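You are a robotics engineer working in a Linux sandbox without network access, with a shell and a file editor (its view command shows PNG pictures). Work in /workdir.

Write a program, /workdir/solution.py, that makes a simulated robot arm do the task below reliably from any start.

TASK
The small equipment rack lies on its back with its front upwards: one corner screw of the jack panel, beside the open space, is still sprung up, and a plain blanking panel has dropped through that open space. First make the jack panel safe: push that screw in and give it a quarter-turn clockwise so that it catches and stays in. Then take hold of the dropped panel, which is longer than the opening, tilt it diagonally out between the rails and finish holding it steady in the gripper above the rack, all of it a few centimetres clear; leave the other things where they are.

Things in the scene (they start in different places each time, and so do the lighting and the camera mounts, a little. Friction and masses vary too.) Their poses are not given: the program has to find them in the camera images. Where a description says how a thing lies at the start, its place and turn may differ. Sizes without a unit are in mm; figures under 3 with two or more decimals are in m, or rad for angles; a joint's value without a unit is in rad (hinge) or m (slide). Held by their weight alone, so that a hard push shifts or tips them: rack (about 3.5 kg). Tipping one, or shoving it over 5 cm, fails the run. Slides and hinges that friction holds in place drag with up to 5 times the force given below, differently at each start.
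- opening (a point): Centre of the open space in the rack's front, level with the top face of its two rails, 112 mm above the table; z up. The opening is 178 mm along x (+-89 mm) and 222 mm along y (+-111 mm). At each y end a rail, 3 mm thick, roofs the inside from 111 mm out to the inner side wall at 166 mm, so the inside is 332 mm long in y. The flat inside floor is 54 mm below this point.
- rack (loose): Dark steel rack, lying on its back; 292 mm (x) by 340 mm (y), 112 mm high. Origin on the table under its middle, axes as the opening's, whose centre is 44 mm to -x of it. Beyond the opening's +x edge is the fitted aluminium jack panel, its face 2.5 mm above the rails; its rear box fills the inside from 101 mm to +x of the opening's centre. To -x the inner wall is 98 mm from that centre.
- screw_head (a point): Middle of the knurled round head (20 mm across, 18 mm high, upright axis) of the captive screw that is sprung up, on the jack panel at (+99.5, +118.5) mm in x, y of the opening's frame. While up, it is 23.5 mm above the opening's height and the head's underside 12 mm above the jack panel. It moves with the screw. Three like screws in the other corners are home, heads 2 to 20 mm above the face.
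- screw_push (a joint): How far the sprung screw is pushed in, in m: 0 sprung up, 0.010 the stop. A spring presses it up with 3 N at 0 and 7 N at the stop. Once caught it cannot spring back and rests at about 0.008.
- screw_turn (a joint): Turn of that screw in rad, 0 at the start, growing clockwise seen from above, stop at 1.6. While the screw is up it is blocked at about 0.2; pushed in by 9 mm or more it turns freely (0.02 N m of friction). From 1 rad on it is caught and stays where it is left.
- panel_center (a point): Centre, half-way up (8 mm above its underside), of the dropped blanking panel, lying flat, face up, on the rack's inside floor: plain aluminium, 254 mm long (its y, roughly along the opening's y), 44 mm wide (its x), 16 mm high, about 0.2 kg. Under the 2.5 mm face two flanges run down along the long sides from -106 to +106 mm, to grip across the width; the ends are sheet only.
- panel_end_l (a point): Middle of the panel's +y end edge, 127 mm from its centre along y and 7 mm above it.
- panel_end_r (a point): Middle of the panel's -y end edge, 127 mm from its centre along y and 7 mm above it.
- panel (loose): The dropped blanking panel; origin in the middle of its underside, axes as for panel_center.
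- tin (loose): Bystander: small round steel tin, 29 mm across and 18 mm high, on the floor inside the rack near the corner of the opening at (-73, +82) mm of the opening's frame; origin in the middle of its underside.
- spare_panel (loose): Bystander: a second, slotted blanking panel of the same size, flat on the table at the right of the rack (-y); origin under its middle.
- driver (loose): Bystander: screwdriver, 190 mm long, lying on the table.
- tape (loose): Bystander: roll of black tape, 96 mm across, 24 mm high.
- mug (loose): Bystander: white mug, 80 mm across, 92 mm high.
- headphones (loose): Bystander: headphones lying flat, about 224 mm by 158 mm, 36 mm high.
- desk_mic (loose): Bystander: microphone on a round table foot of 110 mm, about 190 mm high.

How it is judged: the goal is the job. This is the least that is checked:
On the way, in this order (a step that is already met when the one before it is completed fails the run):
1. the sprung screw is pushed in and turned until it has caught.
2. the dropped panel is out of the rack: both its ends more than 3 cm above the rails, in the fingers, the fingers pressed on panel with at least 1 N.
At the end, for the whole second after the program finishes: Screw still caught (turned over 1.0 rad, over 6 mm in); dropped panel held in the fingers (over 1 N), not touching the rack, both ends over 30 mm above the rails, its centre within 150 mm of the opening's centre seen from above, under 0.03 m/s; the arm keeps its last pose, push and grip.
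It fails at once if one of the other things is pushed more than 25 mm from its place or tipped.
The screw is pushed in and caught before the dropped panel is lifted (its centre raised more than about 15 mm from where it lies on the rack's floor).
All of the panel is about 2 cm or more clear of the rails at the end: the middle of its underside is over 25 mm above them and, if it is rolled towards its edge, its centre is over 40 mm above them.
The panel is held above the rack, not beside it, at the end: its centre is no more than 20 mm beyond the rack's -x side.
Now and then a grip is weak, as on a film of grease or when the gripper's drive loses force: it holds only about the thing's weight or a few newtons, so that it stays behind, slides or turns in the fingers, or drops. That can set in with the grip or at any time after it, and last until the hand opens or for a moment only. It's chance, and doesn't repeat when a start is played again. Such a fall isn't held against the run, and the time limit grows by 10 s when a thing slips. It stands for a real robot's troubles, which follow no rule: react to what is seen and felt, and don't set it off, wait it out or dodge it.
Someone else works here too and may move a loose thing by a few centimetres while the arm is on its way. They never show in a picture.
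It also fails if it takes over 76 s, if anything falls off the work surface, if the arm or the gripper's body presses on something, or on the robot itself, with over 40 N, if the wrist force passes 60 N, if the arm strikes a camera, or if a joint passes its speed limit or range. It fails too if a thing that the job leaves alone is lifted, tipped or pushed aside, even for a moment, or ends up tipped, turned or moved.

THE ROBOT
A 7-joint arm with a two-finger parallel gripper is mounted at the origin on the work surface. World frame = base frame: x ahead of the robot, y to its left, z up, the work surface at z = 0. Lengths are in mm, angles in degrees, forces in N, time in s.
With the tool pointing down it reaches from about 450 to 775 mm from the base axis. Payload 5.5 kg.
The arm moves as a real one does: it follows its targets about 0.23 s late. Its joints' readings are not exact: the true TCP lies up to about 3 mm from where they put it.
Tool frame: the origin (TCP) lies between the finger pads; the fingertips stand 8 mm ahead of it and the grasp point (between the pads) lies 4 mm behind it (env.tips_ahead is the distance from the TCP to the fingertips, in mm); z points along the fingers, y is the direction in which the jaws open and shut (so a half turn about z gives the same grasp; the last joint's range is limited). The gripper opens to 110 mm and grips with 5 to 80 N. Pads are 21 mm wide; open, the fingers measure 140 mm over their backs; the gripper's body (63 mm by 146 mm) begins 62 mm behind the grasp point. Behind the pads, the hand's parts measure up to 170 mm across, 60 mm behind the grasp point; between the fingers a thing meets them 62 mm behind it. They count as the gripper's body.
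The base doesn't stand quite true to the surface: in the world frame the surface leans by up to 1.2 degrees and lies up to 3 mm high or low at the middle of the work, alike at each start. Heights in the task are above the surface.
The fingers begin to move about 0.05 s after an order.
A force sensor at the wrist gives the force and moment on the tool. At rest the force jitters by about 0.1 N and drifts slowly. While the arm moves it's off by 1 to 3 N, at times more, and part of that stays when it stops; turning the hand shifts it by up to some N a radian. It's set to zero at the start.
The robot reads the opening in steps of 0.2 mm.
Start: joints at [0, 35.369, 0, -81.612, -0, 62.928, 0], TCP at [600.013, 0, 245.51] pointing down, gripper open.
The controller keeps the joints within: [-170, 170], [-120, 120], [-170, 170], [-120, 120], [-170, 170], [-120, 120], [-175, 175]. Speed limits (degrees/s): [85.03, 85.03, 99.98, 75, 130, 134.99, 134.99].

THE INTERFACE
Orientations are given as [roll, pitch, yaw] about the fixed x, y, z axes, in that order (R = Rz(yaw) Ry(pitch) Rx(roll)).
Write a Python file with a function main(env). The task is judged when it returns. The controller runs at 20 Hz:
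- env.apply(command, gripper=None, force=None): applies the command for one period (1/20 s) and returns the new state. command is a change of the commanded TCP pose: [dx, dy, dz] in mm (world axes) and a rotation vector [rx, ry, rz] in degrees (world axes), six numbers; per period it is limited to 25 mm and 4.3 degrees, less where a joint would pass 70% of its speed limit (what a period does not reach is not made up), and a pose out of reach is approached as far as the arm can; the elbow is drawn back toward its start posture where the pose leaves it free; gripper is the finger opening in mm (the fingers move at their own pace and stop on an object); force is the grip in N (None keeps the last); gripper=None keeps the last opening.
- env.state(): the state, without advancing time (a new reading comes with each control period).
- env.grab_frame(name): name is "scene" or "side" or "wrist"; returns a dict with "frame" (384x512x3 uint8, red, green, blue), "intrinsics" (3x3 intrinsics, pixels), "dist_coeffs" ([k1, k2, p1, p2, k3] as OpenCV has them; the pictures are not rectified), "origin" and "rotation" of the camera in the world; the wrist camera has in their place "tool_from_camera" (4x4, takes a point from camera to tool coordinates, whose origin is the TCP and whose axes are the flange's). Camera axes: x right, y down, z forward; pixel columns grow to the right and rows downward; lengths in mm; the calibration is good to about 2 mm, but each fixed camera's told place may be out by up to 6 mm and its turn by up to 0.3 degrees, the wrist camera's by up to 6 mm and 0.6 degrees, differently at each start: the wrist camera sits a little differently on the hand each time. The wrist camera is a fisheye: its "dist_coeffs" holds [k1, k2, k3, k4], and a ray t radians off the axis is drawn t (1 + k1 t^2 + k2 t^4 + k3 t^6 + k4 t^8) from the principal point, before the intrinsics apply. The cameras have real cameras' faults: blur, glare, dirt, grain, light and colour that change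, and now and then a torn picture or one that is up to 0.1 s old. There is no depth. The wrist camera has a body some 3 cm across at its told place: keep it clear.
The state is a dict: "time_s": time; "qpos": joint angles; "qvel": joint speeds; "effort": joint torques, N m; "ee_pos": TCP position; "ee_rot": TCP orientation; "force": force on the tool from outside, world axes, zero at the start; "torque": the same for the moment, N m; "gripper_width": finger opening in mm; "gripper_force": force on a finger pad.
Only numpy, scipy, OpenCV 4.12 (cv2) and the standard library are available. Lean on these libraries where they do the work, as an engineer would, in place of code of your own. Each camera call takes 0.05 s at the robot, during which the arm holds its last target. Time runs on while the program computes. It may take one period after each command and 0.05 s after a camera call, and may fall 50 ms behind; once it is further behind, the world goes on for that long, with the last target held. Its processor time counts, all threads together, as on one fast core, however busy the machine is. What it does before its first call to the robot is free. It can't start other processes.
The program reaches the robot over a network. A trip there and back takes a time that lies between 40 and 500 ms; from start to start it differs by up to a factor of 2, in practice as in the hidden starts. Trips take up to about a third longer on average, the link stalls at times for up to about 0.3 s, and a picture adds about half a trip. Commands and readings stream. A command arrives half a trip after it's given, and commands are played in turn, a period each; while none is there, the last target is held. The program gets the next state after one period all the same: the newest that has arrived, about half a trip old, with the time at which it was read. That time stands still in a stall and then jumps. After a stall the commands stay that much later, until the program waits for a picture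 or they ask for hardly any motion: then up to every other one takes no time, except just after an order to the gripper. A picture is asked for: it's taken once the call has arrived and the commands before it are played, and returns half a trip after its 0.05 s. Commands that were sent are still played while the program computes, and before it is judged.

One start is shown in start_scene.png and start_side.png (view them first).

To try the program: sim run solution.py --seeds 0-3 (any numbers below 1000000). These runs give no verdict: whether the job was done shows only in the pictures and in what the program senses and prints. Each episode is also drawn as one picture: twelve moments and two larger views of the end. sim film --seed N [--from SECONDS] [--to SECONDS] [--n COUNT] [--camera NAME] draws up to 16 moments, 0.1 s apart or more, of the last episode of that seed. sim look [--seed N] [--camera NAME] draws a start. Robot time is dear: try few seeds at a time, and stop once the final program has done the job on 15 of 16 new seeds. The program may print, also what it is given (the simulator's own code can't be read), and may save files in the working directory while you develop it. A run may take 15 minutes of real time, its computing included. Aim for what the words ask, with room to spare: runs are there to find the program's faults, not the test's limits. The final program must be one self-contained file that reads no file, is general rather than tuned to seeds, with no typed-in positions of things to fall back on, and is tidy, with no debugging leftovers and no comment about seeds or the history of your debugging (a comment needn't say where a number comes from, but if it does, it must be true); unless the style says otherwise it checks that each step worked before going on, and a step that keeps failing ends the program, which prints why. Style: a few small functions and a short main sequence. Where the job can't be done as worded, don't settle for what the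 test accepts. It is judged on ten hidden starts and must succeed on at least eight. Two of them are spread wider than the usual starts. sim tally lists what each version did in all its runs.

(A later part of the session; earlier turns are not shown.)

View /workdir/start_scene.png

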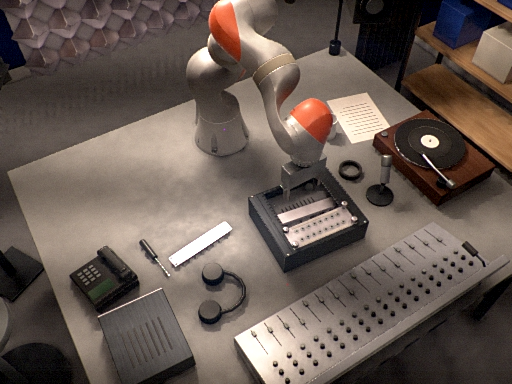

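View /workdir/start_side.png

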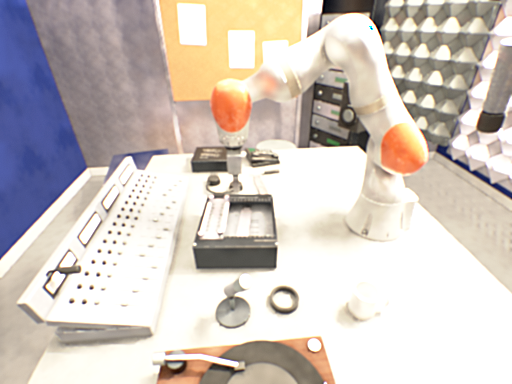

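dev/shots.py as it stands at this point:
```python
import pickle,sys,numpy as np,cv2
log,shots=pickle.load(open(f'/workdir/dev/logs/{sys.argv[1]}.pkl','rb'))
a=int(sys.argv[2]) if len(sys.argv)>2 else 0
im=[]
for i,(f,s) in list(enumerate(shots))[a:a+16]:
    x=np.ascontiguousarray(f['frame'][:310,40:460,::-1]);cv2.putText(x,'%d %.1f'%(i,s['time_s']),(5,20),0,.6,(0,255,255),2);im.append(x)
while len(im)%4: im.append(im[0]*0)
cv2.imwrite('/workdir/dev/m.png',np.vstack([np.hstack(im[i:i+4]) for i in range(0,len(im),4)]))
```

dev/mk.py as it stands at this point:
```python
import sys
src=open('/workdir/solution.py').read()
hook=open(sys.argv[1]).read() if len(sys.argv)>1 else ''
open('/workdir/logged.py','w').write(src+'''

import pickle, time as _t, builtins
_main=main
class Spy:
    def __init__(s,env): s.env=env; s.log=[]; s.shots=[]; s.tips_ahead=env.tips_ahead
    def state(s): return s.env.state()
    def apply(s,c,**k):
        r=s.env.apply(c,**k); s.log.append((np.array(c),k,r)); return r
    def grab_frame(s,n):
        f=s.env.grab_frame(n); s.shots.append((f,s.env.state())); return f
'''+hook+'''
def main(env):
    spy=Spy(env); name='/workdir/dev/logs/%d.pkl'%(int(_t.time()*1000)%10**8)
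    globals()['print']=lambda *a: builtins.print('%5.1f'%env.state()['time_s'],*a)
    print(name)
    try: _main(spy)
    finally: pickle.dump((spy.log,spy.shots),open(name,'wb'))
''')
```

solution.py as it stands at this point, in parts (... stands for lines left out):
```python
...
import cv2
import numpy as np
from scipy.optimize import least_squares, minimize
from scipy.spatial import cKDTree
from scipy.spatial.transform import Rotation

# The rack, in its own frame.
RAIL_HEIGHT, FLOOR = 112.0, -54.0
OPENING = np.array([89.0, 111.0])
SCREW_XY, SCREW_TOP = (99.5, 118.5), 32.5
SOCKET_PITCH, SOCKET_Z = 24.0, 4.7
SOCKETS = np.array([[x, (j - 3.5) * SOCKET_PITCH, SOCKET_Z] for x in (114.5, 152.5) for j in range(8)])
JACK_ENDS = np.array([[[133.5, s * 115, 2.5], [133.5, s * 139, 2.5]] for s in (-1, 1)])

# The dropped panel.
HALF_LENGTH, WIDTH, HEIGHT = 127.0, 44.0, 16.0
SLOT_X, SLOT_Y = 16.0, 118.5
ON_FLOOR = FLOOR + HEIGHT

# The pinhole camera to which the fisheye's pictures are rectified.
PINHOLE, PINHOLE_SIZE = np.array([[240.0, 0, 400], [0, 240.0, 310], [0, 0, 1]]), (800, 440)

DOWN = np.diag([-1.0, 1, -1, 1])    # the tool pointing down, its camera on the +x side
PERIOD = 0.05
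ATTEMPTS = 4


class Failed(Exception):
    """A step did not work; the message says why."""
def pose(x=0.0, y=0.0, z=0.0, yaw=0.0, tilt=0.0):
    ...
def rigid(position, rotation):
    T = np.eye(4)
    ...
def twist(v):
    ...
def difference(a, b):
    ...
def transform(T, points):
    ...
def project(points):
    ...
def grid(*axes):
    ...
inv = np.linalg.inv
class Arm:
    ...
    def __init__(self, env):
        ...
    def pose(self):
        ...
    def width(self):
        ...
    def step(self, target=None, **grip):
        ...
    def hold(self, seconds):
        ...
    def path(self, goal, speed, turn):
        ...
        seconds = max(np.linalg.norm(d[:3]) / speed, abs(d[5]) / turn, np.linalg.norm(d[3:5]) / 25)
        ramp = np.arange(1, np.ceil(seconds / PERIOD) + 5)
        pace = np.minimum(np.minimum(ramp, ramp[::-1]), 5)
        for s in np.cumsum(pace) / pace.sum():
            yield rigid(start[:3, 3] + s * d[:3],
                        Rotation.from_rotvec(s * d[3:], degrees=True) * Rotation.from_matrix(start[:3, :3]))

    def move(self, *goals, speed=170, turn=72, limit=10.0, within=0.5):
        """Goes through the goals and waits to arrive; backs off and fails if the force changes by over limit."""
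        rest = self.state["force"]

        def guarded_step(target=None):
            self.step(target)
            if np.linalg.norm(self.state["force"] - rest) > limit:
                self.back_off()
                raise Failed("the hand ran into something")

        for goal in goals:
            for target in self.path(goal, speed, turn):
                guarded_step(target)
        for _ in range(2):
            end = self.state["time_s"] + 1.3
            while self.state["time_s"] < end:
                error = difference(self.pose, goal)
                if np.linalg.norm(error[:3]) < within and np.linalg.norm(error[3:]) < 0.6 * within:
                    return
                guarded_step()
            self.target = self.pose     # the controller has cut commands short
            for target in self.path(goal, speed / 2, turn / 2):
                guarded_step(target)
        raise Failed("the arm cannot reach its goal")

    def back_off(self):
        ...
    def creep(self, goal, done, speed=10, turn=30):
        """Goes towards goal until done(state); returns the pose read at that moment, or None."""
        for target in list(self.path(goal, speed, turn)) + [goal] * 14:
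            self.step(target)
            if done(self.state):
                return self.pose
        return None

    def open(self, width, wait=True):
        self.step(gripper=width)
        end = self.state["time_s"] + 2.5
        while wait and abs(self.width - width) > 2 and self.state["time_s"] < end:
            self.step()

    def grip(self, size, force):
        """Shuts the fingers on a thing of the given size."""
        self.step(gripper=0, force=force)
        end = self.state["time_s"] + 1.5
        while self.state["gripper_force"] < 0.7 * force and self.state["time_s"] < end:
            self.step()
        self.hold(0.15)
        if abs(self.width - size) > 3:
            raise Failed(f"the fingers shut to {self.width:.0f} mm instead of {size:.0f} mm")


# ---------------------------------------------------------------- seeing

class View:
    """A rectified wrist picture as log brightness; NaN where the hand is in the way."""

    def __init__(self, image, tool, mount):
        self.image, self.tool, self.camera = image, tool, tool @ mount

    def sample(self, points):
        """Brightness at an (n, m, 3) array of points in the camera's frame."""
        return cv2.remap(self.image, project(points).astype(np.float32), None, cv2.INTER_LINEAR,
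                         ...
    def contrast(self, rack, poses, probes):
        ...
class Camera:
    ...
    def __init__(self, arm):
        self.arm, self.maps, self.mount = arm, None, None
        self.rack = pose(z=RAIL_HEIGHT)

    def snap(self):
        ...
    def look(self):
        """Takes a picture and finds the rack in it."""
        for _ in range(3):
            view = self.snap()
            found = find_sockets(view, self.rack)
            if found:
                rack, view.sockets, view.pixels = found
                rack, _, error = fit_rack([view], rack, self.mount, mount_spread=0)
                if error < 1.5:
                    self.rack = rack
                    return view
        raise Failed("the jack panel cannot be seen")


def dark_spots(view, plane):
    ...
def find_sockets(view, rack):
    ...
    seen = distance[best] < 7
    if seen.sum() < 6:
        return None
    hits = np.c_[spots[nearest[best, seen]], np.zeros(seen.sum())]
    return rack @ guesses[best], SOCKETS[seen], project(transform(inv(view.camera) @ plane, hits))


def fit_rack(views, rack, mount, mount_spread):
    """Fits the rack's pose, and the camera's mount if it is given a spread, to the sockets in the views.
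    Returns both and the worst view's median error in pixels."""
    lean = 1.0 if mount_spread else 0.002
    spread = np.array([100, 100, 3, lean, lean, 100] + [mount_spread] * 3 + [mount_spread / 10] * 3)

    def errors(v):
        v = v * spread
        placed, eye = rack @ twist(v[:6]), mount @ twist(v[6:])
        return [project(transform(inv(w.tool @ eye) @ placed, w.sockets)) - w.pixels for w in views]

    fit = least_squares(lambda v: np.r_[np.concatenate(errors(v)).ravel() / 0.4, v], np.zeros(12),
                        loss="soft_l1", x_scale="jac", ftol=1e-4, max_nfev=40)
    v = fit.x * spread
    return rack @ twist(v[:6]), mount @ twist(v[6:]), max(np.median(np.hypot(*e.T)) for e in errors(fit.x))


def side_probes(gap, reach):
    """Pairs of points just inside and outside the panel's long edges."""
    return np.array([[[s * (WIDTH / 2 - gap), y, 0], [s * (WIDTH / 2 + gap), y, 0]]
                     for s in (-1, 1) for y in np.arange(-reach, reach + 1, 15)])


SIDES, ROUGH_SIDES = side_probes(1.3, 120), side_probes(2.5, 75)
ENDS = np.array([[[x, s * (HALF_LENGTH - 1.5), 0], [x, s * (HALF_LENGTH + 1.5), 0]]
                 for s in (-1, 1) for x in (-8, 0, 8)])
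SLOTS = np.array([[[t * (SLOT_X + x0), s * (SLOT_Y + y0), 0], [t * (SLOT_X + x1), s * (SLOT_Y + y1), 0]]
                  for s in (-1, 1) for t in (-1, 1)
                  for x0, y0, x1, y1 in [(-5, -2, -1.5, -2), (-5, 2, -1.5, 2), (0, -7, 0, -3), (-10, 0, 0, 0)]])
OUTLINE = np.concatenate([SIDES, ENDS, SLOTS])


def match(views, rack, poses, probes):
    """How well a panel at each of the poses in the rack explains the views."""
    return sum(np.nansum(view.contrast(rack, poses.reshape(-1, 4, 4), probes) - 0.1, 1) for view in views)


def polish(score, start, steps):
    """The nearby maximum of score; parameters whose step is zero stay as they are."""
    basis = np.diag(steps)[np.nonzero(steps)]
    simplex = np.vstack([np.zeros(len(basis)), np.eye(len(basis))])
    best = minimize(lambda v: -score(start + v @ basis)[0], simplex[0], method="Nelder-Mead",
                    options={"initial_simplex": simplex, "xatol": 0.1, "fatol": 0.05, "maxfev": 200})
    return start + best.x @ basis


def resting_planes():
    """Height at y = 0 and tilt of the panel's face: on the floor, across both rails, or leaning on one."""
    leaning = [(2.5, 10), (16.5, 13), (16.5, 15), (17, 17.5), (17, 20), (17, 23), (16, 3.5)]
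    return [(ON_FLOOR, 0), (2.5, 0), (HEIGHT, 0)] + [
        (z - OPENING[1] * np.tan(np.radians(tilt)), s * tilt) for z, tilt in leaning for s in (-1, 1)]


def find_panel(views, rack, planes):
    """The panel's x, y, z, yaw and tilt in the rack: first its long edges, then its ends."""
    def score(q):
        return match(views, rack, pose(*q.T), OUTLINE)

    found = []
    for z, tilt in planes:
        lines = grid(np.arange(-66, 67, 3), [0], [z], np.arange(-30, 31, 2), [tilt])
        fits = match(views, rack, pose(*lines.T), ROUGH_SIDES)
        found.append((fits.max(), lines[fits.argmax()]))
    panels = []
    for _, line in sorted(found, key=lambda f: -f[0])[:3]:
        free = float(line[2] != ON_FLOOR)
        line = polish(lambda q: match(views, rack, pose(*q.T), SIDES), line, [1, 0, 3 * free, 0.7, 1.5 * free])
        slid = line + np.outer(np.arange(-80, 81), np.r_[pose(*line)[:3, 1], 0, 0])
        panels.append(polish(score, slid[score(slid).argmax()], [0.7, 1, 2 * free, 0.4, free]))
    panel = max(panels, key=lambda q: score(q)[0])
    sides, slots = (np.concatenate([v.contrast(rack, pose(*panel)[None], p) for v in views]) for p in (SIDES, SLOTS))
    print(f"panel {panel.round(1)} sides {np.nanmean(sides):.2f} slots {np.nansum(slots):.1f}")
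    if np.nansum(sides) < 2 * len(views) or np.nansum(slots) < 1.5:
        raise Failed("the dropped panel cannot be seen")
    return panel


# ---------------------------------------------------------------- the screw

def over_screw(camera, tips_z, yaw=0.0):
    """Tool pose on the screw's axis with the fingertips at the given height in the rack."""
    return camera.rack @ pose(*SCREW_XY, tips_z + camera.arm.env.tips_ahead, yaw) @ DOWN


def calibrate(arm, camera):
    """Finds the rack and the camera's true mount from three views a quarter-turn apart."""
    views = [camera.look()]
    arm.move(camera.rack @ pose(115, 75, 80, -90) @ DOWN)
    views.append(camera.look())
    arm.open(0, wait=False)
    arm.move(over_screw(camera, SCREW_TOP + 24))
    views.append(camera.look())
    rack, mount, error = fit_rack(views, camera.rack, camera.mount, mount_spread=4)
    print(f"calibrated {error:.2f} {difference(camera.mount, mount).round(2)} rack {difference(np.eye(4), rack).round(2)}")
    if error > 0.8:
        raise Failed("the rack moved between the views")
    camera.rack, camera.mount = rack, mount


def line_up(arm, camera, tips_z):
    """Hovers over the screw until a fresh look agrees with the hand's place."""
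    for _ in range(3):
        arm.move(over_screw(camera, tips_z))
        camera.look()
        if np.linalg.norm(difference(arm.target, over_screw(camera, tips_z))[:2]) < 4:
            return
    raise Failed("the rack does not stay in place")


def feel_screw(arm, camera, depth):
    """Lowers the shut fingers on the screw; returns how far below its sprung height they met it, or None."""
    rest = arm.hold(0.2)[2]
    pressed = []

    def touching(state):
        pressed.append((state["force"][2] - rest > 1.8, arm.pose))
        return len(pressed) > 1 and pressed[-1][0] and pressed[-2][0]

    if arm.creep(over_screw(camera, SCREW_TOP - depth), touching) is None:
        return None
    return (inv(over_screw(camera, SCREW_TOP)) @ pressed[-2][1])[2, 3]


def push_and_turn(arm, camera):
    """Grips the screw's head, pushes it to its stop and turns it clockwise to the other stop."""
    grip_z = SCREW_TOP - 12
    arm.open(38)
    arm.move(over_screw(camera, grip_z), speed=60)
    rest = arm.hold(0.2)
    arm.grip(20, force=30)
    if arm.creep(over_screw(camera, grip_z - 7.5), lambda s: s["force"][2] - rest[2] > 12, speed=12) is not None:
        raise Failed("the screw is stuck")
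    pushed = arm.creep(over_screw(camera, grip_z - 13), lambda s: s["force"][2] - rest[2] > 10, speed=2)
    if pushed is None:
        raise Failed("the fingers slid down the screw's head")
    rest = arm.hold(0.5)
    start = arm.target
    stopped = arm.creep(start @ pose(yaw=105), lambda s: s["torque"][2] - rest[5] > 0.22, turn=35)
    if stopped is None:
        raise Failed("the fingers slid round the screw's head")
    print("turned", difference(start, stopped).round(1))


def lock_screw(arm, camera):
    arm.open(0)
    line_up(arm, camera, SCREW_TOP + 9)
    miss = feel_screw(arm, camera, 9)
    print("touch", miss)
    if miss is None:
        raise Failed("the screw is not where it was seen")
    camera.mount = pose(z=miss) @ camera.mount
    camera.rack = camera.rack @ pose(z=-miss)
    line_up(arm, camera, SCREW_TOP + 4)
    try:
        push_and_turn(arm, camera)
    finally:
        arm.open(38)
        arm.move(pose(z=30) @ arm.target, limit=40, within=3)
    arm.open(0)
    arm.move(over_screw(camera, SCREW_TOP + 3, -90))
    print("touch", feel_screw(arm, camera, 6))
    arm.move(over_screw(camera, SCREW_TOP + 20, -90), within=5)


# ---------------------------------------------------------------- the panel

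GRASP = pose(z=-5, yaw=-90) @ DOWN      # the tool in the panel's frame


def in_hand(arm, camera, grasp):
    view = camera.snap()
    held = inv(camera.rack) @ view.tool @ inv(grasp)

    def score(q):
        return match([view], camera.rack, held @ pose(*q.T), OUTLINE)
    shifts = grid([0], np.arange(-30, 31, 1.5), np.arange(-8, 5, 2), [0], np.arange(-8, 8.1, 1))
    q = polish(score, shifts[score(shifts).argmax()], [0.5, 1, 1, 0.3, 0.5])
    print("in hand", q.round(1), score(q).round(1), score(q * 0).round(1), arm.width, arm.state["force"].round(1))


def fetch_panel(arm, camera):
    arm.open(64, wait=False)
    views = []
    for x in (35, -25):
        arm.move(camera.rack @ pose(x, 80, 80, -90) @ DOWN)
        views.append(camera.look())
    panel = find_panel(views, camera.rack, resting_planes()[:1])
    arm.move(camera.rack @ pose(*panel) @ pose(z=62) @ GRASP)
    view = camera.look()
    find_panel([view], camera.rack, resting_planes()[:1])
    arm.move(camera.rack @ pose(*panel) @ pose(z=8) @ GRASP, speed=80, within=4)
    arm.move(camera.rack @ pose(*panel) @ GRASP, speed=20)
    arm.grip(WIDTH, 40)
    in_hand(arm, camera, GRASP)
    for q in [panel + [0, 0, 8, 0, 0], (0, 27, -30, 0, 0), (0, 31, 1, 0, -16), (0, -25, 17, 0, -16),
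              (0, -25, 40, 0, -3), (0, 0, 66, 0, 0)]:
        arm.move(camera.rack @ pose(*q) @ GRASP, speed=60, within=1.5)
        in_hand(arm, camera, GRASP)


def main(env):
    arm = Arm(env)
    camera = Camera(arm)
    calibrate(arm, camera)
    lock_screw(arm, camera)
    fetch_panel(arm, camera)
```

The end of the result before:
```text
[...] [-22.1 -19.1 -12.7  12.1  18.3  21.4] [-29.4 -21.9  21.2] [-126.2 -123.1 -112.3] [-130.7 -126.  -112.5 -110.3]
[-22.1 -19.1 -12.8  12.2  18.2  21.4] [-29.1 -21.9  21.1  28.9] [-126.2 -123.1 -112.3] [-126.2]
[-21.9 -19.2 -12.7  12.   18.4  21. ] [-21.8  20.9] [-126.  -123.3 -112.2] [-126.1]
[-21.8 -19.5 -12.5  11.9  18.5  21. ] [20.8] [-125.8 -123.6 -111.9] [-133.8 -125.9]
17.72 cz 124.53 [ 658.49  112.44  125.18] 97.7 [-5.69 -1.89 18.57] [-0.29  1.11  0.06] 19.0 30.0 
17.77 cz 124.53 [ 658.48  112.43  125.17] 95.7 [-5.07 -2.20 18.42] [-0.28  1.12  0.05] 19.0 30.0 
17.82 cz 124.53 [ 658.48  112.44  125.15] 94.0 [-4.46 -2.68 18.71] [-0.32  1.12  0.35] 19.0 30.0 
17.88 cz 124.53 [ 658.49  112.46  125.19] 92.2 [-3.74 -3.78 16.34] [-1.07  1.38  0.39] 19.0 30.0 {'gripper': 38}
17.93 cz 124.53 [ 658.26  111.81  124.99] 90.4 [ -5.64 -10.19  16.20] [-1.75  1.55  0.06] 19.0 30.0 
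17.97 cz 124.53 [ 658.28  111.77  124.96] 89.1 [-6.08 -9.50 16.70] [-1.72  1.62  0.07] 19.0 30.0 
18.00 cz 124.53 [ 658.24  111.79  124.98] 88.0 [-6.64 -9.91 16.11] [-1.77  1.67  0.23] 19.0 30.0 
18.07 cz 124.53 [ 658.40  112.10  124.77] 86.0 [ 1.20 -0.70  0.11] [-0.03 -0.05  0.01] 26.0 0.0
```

```bash
cd /workdir; cat > dev/edit1.py <<'E'
s=open('solution.py').read()
def rep(a,b):
    global s
    assert s.count(a)==1,a
    s=s.replace(a,b)
def between(a,b,new):
    global s
    i=s.index(a);j=s.index(b,i) if b else len(s)
    s=s[:i]+new+s[j:]
rep("SCREW_XY, SCREW_TOP = (99.5, 118.5), 32.5","SCREW_XY, SCREW_TOP = (99.5, 118.5), 32.5\nSCREW_TRAVEL, SCREW_CAUGHT = 10.0, 8.0")
rep("SLOT_X, SLOT_Y = 16.0, 118.5","SLOT_X, SLOT_Y, SLOT_HALF_X, SLOT_HALF_Y = 15.9, 118.5, 3.25, 5.5")
rep('''DOWN = np.diag''','''# How far a fit may change the rack's pose (six numbers) and the camera's mount (six more).
FIT_ROUGH = np.array([100, 100, 5, 0, 0, 100] + [0] * 6)
FIT_ALL = np.array([100, 100, 5, 0.7, 0.7, 100, 4, 4, 4, 0.4, 0.4, 0.4])
FIT_ON_TABLE = np.array([100, 100, 0, 0, 0, 100] + [0] * 6)

DOWN = np.diag''')
between('    def move(self','    def open(self','''    def stream(self, goal, speed, turn=72):
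        """Commands the way to goal without waiting for the arm."""
        for target in self.path(goal, speed, turn):
            self.step(target)

    def follow(self, goals, speed, turn, within, stop):
        """Goes through the goals until stop() or arrival; returns whether stop() ended it."""
        for goal in goals:
            for target in self.path(goal, speed, turn):
                self.step(target)
                if stop():
                    return True
        end = self.state["time_s"] + 1.3
        while self.state["time_s"] < end and not self.arrived(within):
            self.step()
            if stop():
                return True
        return False

    def arrived(self, within):
        error = difference(self.pose, self.target)
        return np.linalg.norm(error[:3]) < within and np.linalg.norm(error[3:]) < 0.6 * within

    def move(self, *goals, speed=170, limit=10.0, within=0.5):
        """Goes through the goals; backs off and fails if the force changes by more than limit."""
        rest = self.state["force"]
        for _ in range(2):
            if self.follow(goals, speed, 72, within, lambda: np.linalg.norm(self.state["force"] - rest) > limit):
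                self.stream(self.pose, 400)
                raise Failed("the hand ran into something")
            if self.arrived(within):
                return
            self.target, goals = self.pose, goals[-1:]      # the controller has cut commands short
        raise Failed("the arm cannot reach its goal")

    def creep(self, goal, stop, speed=10, turn=72):
        """Goes towards goal until stop(); returns whether that happened."""
        return self.follow([goal], speed, turn, 0.4, stop)

''')
between('    def grip(self','# ------','''    def grip(self, size, force):
        """Shuts the fingers on a thing of the given size."""
        self.step(gripper=0, force=force)
        end = self.state["time_s"] + 1.2
        while self.state["gripper_force"] < 0.7 * force and self.state["time_s"] < end:
            self.step()
        self.hold(0.15)
        self.check_grip(size, force)

    def check_grip(self, size, force):
        if abs(self.width - size) > 4:
            raise Failed(f"the fingers are {self.width:.0f} mm apart instead of {size:.0f} mm")
        if self.state["gripper_force"] < 0.4 * force:
            raise Failed("the grip has lost its force")


''')
rep("        self.rack = pose(z=RAIL_HEIGHT)\n","        self.rack, self.freedom = pose(z=RAIL_HEIGHT), FIT_ROUGH\n")
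rep("self.mount, mount_spread=0)","self.mount, self.freedom)")
between("def fit_rack(","    def errors",'''def fit_rack(views, rack, mount, spread):
    """Fits the rack's pose and the camera's mount to the sockets in the views, each number about as far
    as its spread allows. Returns both, and the worst view's median error in pixels."""
''')
rep('loss="soft_l1", x_scale="jac"','loss="soft_l1", x_scale="jac"')
between("def side_probes","def match(",'''def outline_probes():
    """Pairs of points, the first on the panel's bright face and the second just across an edge:
    for its long sides, its ends and its slots."""
    def mirrored(x, y, dx, dy):
        return [[[s * (x - dx), t * (y - dy), 0], [s * (x + dx), t * (y + dy), 0]] for s in (-1, 1) for t in (-1, 1)]

    sides = [mirrored(WIDTH / 2, y, 1.3, 0) for y in np.arange(7, 110, 14)]
    ends = [mirrored(x, HALF_LENGTH, 0, 1.3) for x in (3, 9)]
    slots = [mirrored(SLOT_X + s * SLOT_HALF_X, SLOT_Y + y, -s * 1.3, 0) for s in (-1, 1) for y in (-2.5, 2.5)]
    slots += [mirrored(SLOT_X, SLOT_Y + s * SLOT_HALF_Y, 0, -s * 1.5) for s in (-1, 1)]
    rough = [mirrored(WIDTH / 2, y, 2.5, 0) for y in np.arange(8, 80, 16)]
    return [np.concatenate(p) for p in (sides, ends, slots, rough)]


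SIDES, ENDS, SLOTS, ROUGH_SIDES = outline_probes()
OUTLINE = np.concatenate([SIDES, ENDS, SLOTS])
NEAR_END = OUTLINE[OUTLINE[:, 0, 1] < -70]      # the end on the camera's side of the hand


''')
between("def match(","def polish",'''def match(views, rack, poses, probes):
    """How well a panel at each of the poses in the rack explains the views."""
    return sum(np.nansum(view.contrast(rack, poses.reshape(-1, 4, 4), probes) - 0.1, 1) for view in views)


''')
between("def resting_planes","",'''def resting_planes():
    """Height at y = 0 and tilt of the panel's face when it lies across both rails or leans on one."""
    leaning = [(2.5, 10), (16.5, 13), (16.5, 15), (17, 17.5), (17, 20), (17, 23), (16, 3.5)]
    return [(2.5, 0), (HEIGHT, 0)] + [
        (z - OPENING[1] * np.tan(np.radians(tilt)), s * tilt) for z, tilt in leaning for s in (-1, 1)]


def slid_along(panel):
    """The panel at every place along its own length."""
    return panel + np.outer(np.arange(-80, 81), np.r_[pose(*panel)[:3, 1], 0, 0])


def find_panel(views, rack, planes):
    """The panel's x, y, z, yaw and tilt in the rack, on the floor or near one of the planes.
    Its long sides are found first, then its ends."""
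    def score(q, probes=OUTLINE):
        return match(views, rack, pose(*q.T), probes)

    lines = []
    for z, tilt in [(ON_FLOOR, 0)] + planes:
        guesses = grid(np.arange(-66, 67, 3), [0], [z], np.arange(-30, 31, 2), [tilt])
        lines.append(guesses[score(guesses, ROUGH_SIDES).argmax()])
    panels = []
    for line in lines[:1] + sorted(lines[1:], key=lambda q: -score(q, ROUGH_SIDES)[0])[:3]:
        free = float(line[2] != ON_FLOOR)
        slid = slid_along(polish(lambda q: score(q, SIDES), line, [1, 0, 3 * free, 0.7, 1.5 * free]))
        panel = polish(score, slid[score(slid).argmax()], [0.7, 1, 2 * free, 0.4, free])
        if not free or panel[2] > ON_FLOOR + 10:
            panels.append(panel)
    panel = max(panels, key=lambda q: score(q)[0])
    print("DBG panel", panel.round(1), score(panel, SIDES).round(1), score(panel, SLOTS).round(1))
    if score(panel, SIDES)[0] < 3 or score(panel, SLOTS)[0] < 1:
        raise Failed("the dropped panel cannot be seen")
    return panel


def confirm_panel(view, rack, panel):
    """Checks that the panel still lies where it was found; returns its pose, refined across its width."""
    def score(q, probes=OUTLINE):
        return match([view], rack, pose(*q.T), probes)

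    near = polish(score, panel, [0.7, 0, 0, 0.4, 0])
    slid = slid_along(near)
    fits = score(slid)
    elsewhere = fits.max() > score(near)[0] + 2 and abs(slid[fits.argmax(), 1] - near[1]) > 4
    print("DBG confirm", (near - panel).round(1), score(near, SIDES).round(1), (fits.max() - score(near)).round(1), (slid[fits.argmax(), 1] - near[1]).round(1))
    if elsewhere or np.abs(near - panel).max() > 4 or score(near, SIDES)[0] < 1:
        raise Failed("the dropped panel has moved")
    return near


def end_shift(view, rack, expected):
    """How far the panel's near end is from where the expected pose puts it; infinite if it is not found."""
    def score(shift, probes=NEAR_END):
        return match([view], rack, expected @ pose(*shift.T), probes)

    shifts = grid([-1, 1], np.arange(-24, 25, 1.5), np.arange(-24, 25, 3))
    shift = polish(score, shifts[score(shifts).argmax()], [0.5, 0.7, 1.5])
    print("DBG end", shift.round(1), score(shift, SLOTS).round(1))
    return shift if score(shift, SLOTS)[0] > 1 else np.full(3, np.inf)


# ---------------------------------------------------------------- the screw

def line_up(arm, camera, place):
    """Brings the tool to a pose in the rack's frame, until a fresh look finds the rack unmoved."""
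    for _ in range(3):
        arm.move(camera.rack @ place)
        view = camera.look()
        if np.linalg.norm(difference(arm.target, camera.rack @ place)[:2]) < 5:
            return view
    raise Failed("the rack does not stay in place")


def on_screw(arm, depth, yaw=0.0):
    """Tool pose in the rack's frame: on the screw's axis, fingertips depth below its sprung top."""
    return pose(*SCREW_XY, SCREW_TOP - depth + arm.env.tips_ahead, yaw) @ DOWN


def depth_on_screw(arm, camera):
    return (inv(camera.rack @ on_screw(arm, 0)) @ arm.pose)[2, 3]


def feel_screw(arm, camera, depth, yaw=0.0):
    """Lowers the shut fingers on the screw as far as depth; returns the depth at which they met it, or None."""
    rest = arm.hold(0.15)[2]
    touches = []

    def touching():
        touches.append(depth_on_screw(arm, camera) if arm.state["force"][2] - rest > 1.8 else None)
        return len(touches) > 2 and None not in touches[-3:]

    return touches[-3] if arm.creep(camera.rack @ on_screw(arm, depth, yaw), touching) else None


def calibrate(arm, camera):
    """Finds the rack and the camera's true mount: sideways from views a quarter-turn apart,
    in height by touching the screw."""
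    arm.move(pose(z=max(0, RAIL_HEIGHT + 110 - arm.target[2, 3])) @ arm.target)
    views = [camera.look()]
    arm.move(camera.rack @ pose(115, 75, 80, -90) @ DOWN)
    views.append(camera.look())
    arm.step(gripper=0)
    arm.move(camera.rack @ on_screw(arm, -16))
    views.append(camera.look())
    rack, mount, error = fit_rack(views, camera.rack, camera.mount, FIT_ALL)
    print("DBG calibrated", round(error, 2), difference(camera.mount, mount).round(2), difference(np.eye(4), rack).round(2))
    if error > 0.8:
        raise Failed("the rack moved between the views")
    camera.rack, camera.mount = rack, mount
    arm.stream(rack @ on_screw(arm, -8), 60)
    miss = feel_screw(arm, camera, 9)
    print("DBG touch", miss)
    if miss is None:
        raise Failed("the screw is not where it was seen")
    camera.rack, camera.mount, camera.freedom = rack @ pose(z=-miss), pose(z=miss) @ mount, FIT_ON_TABLE


def push_and_turn(arm, camera, already_in):
    """Grips the screw's head, pushes it to its stop and turns it clockwise to the other stop."""
    sunk = SCREW_CAUGHT if already_in else 0.0
    bite = 11.0

    def at(depth, yaw=0.0):
        return camera.rack @ on_screw(arm, depth + bite, yaw)

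    def push():
        return arm.state["force"][2] - rest[2]

    def blocked():
        return arm.state["torque"][2] - rest[5] > 0.2

    def interrupted():
        return blocked() or push() < 4

    arm.open(40)
    line_up(arm, camera, on_screw(arm, -4))
    arm.move(at(sunk), speed=50)
    rest = arm.hold(0.15)
    arm.grip(20, force=30)
    arm.stream(at(SCREW_TRAVEL - 1.5), 14)
    if not arm.creep(at(SCREW_TRAVEL + 3), lambda: push() > 10, speed=2):
        raise Failed("the fingers slid down the screw's head")
    pressed = depth_on_screw(arm, camera) - bite + 0.5
    if pressed < SCREW_TRAVEL - 2:
        raise Failed("the screw does not go in")
    arm.stream(at(pressed), 10)
    if not arm.follow([at(pressed, -86)], 10, 15 if already_in else 45, np.inf, interrupted):
        arm.creep(at(pressed, -108), interrupted, turn=10)
    turned = -difference(at(pressed), arm.pose)[5]
    print("DBG turned", round(pressed, 1), round(turned, 1), round(push(), 1), blocked())
    if not blocked() or push() < 4:
        raise Failed("the screw slipped in the fingers")
    if turned < 85 and not already_in:
        raise Failed("the screw stopped short of its quarter-turn")


def screw_stays_in(arm, camera):
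    """Lets go of the screw and feels whether it has come back up."""
    arm.open(40)
    arm.move(camera.rack @ on_screw(arm, -4, -90), limit=25, within=2)
    arm.step(gripper=0)
    line_up(arm, camera, on_screw(arm, -4, -90))
    depth = feel_screw(arm, camera, SCREW_CAUGHT - 2, -90)
    print("DBG feel", depth)
    arm.move(camera.rack @ on_screw(arm, -6, -90), within=5)
    return depth is None or depth > SCREW_CAUGHT / 2


def lock_screw(arm, camera):
    is_in = False
    for _ in range(ATTEMPTS):
        trouble = None
        try:
            push_and_turn(arm, camera, is_in)
        except Failed as failure:
            trouble = failure
        is_in = screw_stays_in(arm, camera)
        if is_in and not trouble:
            return
        print(f"lock_screw: {trouble or 'the screw sprang back up'}")
    raise Failed("lock_screw keeps failing")


# ---------------------------------------------------------------- the panel

GRASP = pose(z=-4.5, yaw=-90) @ DOWN      # the tool in the panel's frame, its camera towards -y
GRIP_FORCE = 40.0


def take_panel(arm, camera, disturbed):
    """Finds the panel and grips its middle; returns its pose. A disturbed panel may be off the floor."""
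    arm.step(gripper=64)
    height = (inv(camera.rack) @ arm.target)[2, 3]
    arm.move(pose(z=max(0, 45 - height)) @ arm.target, within=np.inf)
    views = [line_up(arm, camera, pose(x, 80, 90, -90) @ DOWN) for x in (50, -10)]
    panel = find_panel(views, camera.rack, resting_planes() if disturbed else [])
    room = OPENING[0] - abs(panel[0]) - 18
    arm.step(gripper=np.clip(2 * room, WIDTH + 8, 64))
    above = pose(*panel) @ pose(z=max(30, 24 - panel[2])) @ GRASP
    confirm_panel(line_up(arm, camera, above), camera.rack, panel)
    arm.move(camera.rack @ pose(*panel) @ pose(z=18) @ GRASP, speed=100)
    panel = confirm_panel(camera.snap(), camera.rack, panel)
    arm.move(camera.rack @ pose(*panel) @ GRASP, speed=30)
    arm.grip(WIDTH, GRIP_FORCE)
    return panel


def way_out(panel):
    """The stages that take the panel out from where it lies, each as the poses (x, y, z, yaw, tilt)
    to go through and the pose at which it can be put down if that goes wrong."""
    on_floor, tilt = panel[2] == ON_FLOOR, panel[4]
    s = -1 if tilt > 0 else 1       # the side of the end that comes out last
    stages = []
    if on_floor:
        stages.append(([(0, 27, -30, 0, 0)], panel + [0, 0, 1, 0, 0]))      # slide one end from under its rail
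        stages.append(([(0, 31, 1, 0, -16)], (0, 22, ON_FLOOR + 2, 0, 0)))  # tilt that end up
    if on_floor or abs(tilt) > 6:
        stages.append(([(0, -25 * s, 17, 0, -16 * s)], (0, -25 * s, -5, 0, -16 * s)))   # draw the other end free
        stages.append(([(0, -25 * s, 40, 0, -3 * s), (0, 0, 66, 0, 0)], (0, 0, 6, 0, 0)))
    else:
        stages.append(([(0, 0, 66, 0, 0)], (0, 0, 6, 0, 0)))
    stages[0][0].insert(0, panel + [0, 0, 8, 0, 0])
    return stages


def check_held(arm, camera):
    """Checks that the panel sits in the fingers as it was gripped; returns its small shift there."""
    for _ in range(2):
        view = camera.snap()
        arm.check_grip(WIDTH, GRIP_FORCE)
        shift = end_shift(view, camera.rack, inv(camera.rack) @ view.tool @ inv(GRASP))
        if (np.abs(shift) < [4, 5, 7]).all():
            return shift
    raise Failed("the panel slipped in the fingers")


def put_down(arm, camera, place):
    """Lowers the panel in a grip light enough for it to yield, and lets go."""
    if arm.width > WIDTH / 2:
        arm.step(force=8)
        rest = arm.state["force"]
        if arm.follow([camera.rack @ pose(*place) @ GRASP], 45, 72, 1.5,
                      lambda: np.linalg.norm(arm.state["force"] - rest) > 8):
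            arm.stream(arm.pose, 400)
    arm.open(64)


def fetch_panel(arm, camera):
    disturbed = False
    for _ in range(ATTEMPTS):
        resting_place = None
        try:
            panel = take_panel(arm, camera, disturbed)
            disturbed = True
            for route, resting_place in way_out(panel):
                arm.move(*[camera.rack @ pose(*q) @ GRASP for q in route], speed=60, limit=8, within=2)
                shift = check_held(arm, camera)
            arm.hold(0.5)
            if np.abs(check_held(arm, camera) - shift).max() > 2:
                raise Failed("the panel is creeping in the fingers")
            return
        except Failed as failure:
            print(f"fetch_panel: {failure}")
            if resting_place is None:
                arm.open(64)
            else:
                put_down(arm, camera, resting_place)
    raise Failed("fetch_panel keeps failing")


def find_rack(arm, camera):
    for _ in range(ATTEMPTS):
        try:
            return calibrate(arm, camera)
        except Failed as failure:
            print(f"find_rack: {failure}")
    raise Failed("find_rack keeps failing")


def main(env):
    arm = Arm(env)
    camera = Camera(arm)
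    try:
        find_rack(arm, camera)
        lock_screw(arm, camera)
        print("The screw is locked.")
        fetch_panel(arm, camera)
        print("The panel is held above the rack.")
    except Failed as failure:
        print(f"Stopped: {failure}.")
''')
open('solution.py','w').write(s)
E
python3 dev/edit1.py; sed -i 's/^import pickle, time as _t, builtins/&\nnp.set_printoptions(suppress=True)/' dev/mk.py; python3 dev/mk.py; sim run logged.py --seeds 1-4
```

```text
seed 1: ran (35.91 s, 0.1 s of it while the program computed)
  peaks (forces smoothed over 0.04 s; joint_speed as a share of its limit): {'wrist_N': 19.59, 'joint_speed': 0.47}
  printed:
      0.0 /workdir/dev/logs/13772923.pkl
      5.0 DBG calibrated 0.1 [-0.48 -3.62  0.09  0.12  0.02 -0.14] [445.65 -59.59 109.08  -0.14   0.01 -11.09]
      7.0 DBG touch 0.7379642575447178
     15.6 DBG turned 10.7 92.9 11.5 True
     19.0 DBG feel None
     19.5 The screw is locked.
     22.6 DBG panel [  9.8  13.3 -38.    9.8   0. ] [35.7] [14.2]
     24.3 DBG confirm [-0.1  0.   0.  -0.   0. ] [12.6] [0.] 0.0
     25.7 DBG confirm [-0.3  0.   0.  -0.2  0. ] [10.5] [0.] 0.0
     28.7 DBG end [ 0.3 -0.5 -0.5] [7.1]
     30.1 DBG end [ 0.2 -0.4  0. ] [7.8]
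     31.8 DBG end [ 0.3 -0.2 -0.3] [8.]
     33.8 DBG end [ 0.4 -0.9 -1.6] [7.6]
     34.5 DBG end [ 0.4 -0.9 -1.7] [7.6]
     34.5 The panel is held above the rack.
seed 2: ran (40.29 s)
  peaks (forces smoothed over 0.04 s; joint_speed as a share of its limit): {'wrist_N': 20.75, 'joint_speed': 0.55}
  printed:
      0.0 /workdir/dev/logs/13772915.pkl
      5.6 DBG calibrated 0.14 [-2.52  1.96 -0.31 -0.15  0.05 -0.9 ] [523.7   92.19 106.17  -0.26   0.07  -6.81]
      7.4 DBG touch -0.9096279460898415
     17.0 DBG turned 10.8 94.5 10.0 True
     20.9 DBG feel None
     21.6 The screw is locked.
     25.0 DBG panel [ -5.8  10.3 -38.  -12.2   0. ] [28.] [12.4]
     26.9 DBG confirm [-0.5  0.   0.  -0.   0. ] [10.7] [0.] 0.0
     28.6 DBG confirm [-0.7  0.   0.   0.   0. ] [9.1] [0.] 0.0
     32.3 DBG end [-0.   0.1  0.3] [6.3]
     33.8 DBG end [ 0.  -0.4 -0.9] [6.9]
     35.7 DBG end [-0.  -0.2 -0.5] [7.]
     38.1 DBG end [ 0.  -1.1 -2.4] [7.1]
     38.9 DBG end [ 0.  -1.1 -2.3] [7.1]
     38.9 The panel is held above the rack.
seed 3: ran (37.75 s, 0.05 s of it while the program computed)
  peaks (forces smoothed over 0.04 s; joint_speed as a share of its limit): {'wrist_N': 18.59, 'joint_speed': 0.53}
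  printed:
      0.0 /workdir/dev/logs/13773071.pkl
      5.0 DBG calibrated 0.18 [ 1.87  1.22  0.29  0.17  0.09 -0.49] [516.41  14.82 109.45  -0.03   0.07  -2.98]
      7.1 DBG touch 2.128644321213585
     16.2 DBG turned 10.7 93.1 10.1 True
     20.1 DBG feel None
     20.6 The screw is locked.
     23.8 DBG panel [ 23.9  -3.  -38.   -3.1   0. ] [35.7] [27.4]
     25.6 DBG confirm [-0.4  0.   0.  -0.2  0. ] [12.2] [0.] 0.0
     27.0 DBG confirm [-1.   0.   0.   0.1  0. ] [9.4] [0.] 0.0
     30.4 DBG end [ 0.8 -1.2 -0.8] [7.5]
     31.8 DBG end [ 0.9 -1.  -0.3] [7.6]
     33.5 DBG end [ 0.9 -0.7 -0.3] [7.7]
     35.7 DBG end [ 0.9 -0.7  0.1] [8.1]
     36.4 DBG end [ 0.9 -0.7  0.1] [8.1]
     36.4 The panel is held above the rack.
seed 4: ran (38.32 s, 0.05 s of it while the program computed)
  peaks (forces smoothed over 0.04 s; joint_speed as a share of its limit): {'wrist_N': 19.43, 'joint_speed': 0.52}
  printed:
      0.0 /workdir/dev/logs/13772915.pkl
      5.5 DBG calibrated 0.12 [ 2.8   0.8   0.22  0.11  0.08 -0.24] [531.64  -2.51 102.91  -0.07   0.15  -2.68]
      7.0 DBG touch -4.830563563503546
     16.1 DBG turned 10.7 92.8 10.1 True
     19.7 DBG feel None
     20.2 The screw is locked.
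     23.6 DBG panel [-12.1   6.5 -38.   -6.2   0. ] [35.5] [20.3]
     25.4 DBG confirm [-0.7  0.   0.   0.1  0. ] [13.2] [0.] 0.0
     27.1 DBG confirm [-1.   0.   0.   0.1  0. ] [11.3] [0.9] 1.0
     30.5 DBG end [-0.1 -0.8 -0.1] [7.6]
     31.9 DBG end [-0.1 -1.2 -0.9] [7.9]
     33.7 DBG end [-0.  -0.6 -0.3] [8.]
     36.1 DBG end [-0.1 -0.9 -0.8] [8.1]
     37.0 DBG end [-0.1 -1.  -0.9] [8.1]
     37.0 The panel is held above the rack.
seed 1 drawn, picture: /workdir/pics/film_9_1.png
seed 2 drawn, picture: /workdir/pics/film_9_2.png
seed 3 drawn, picture: /workdir/pics/film_9_3.png
seed 4 drawn, picture: /workdir/pics/film_9_4.png
4 run
```

View /workdir/pics/film_9_1.png

```bash
cd /workdir; sed -i "s/(int(_t.time()\*1000)%10\*\*8)/int.from_bytes(__import__('os').urandom(3),'big')/; s/'%int.from/'%int.from/" dev/mk.py; grep urandom dev/mk.py; python3 dev/shots.py 13773071; sim film --seed 3 --from 28.5 --to 36 --n 12 --camera side
```

View /workdir/dev/m.png

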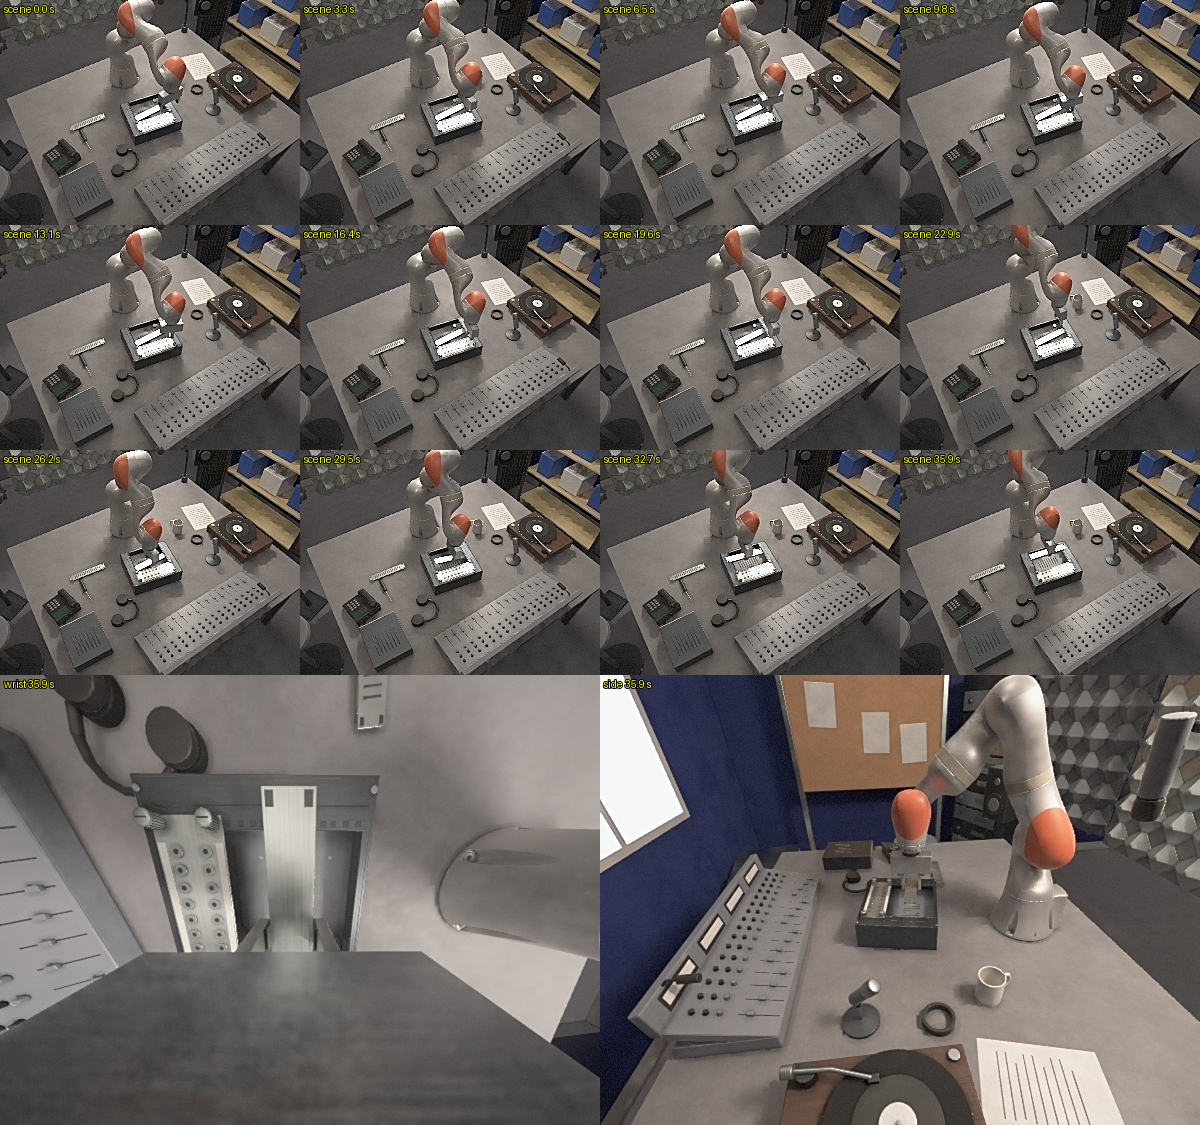

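```text
    spy=Spy(env); name='/workdir/dev/logs/%d.pkl'%int.from_bytes(__import__('os').urandom(3),'big')
picture: /workdir/pics/part_0_3.png
```

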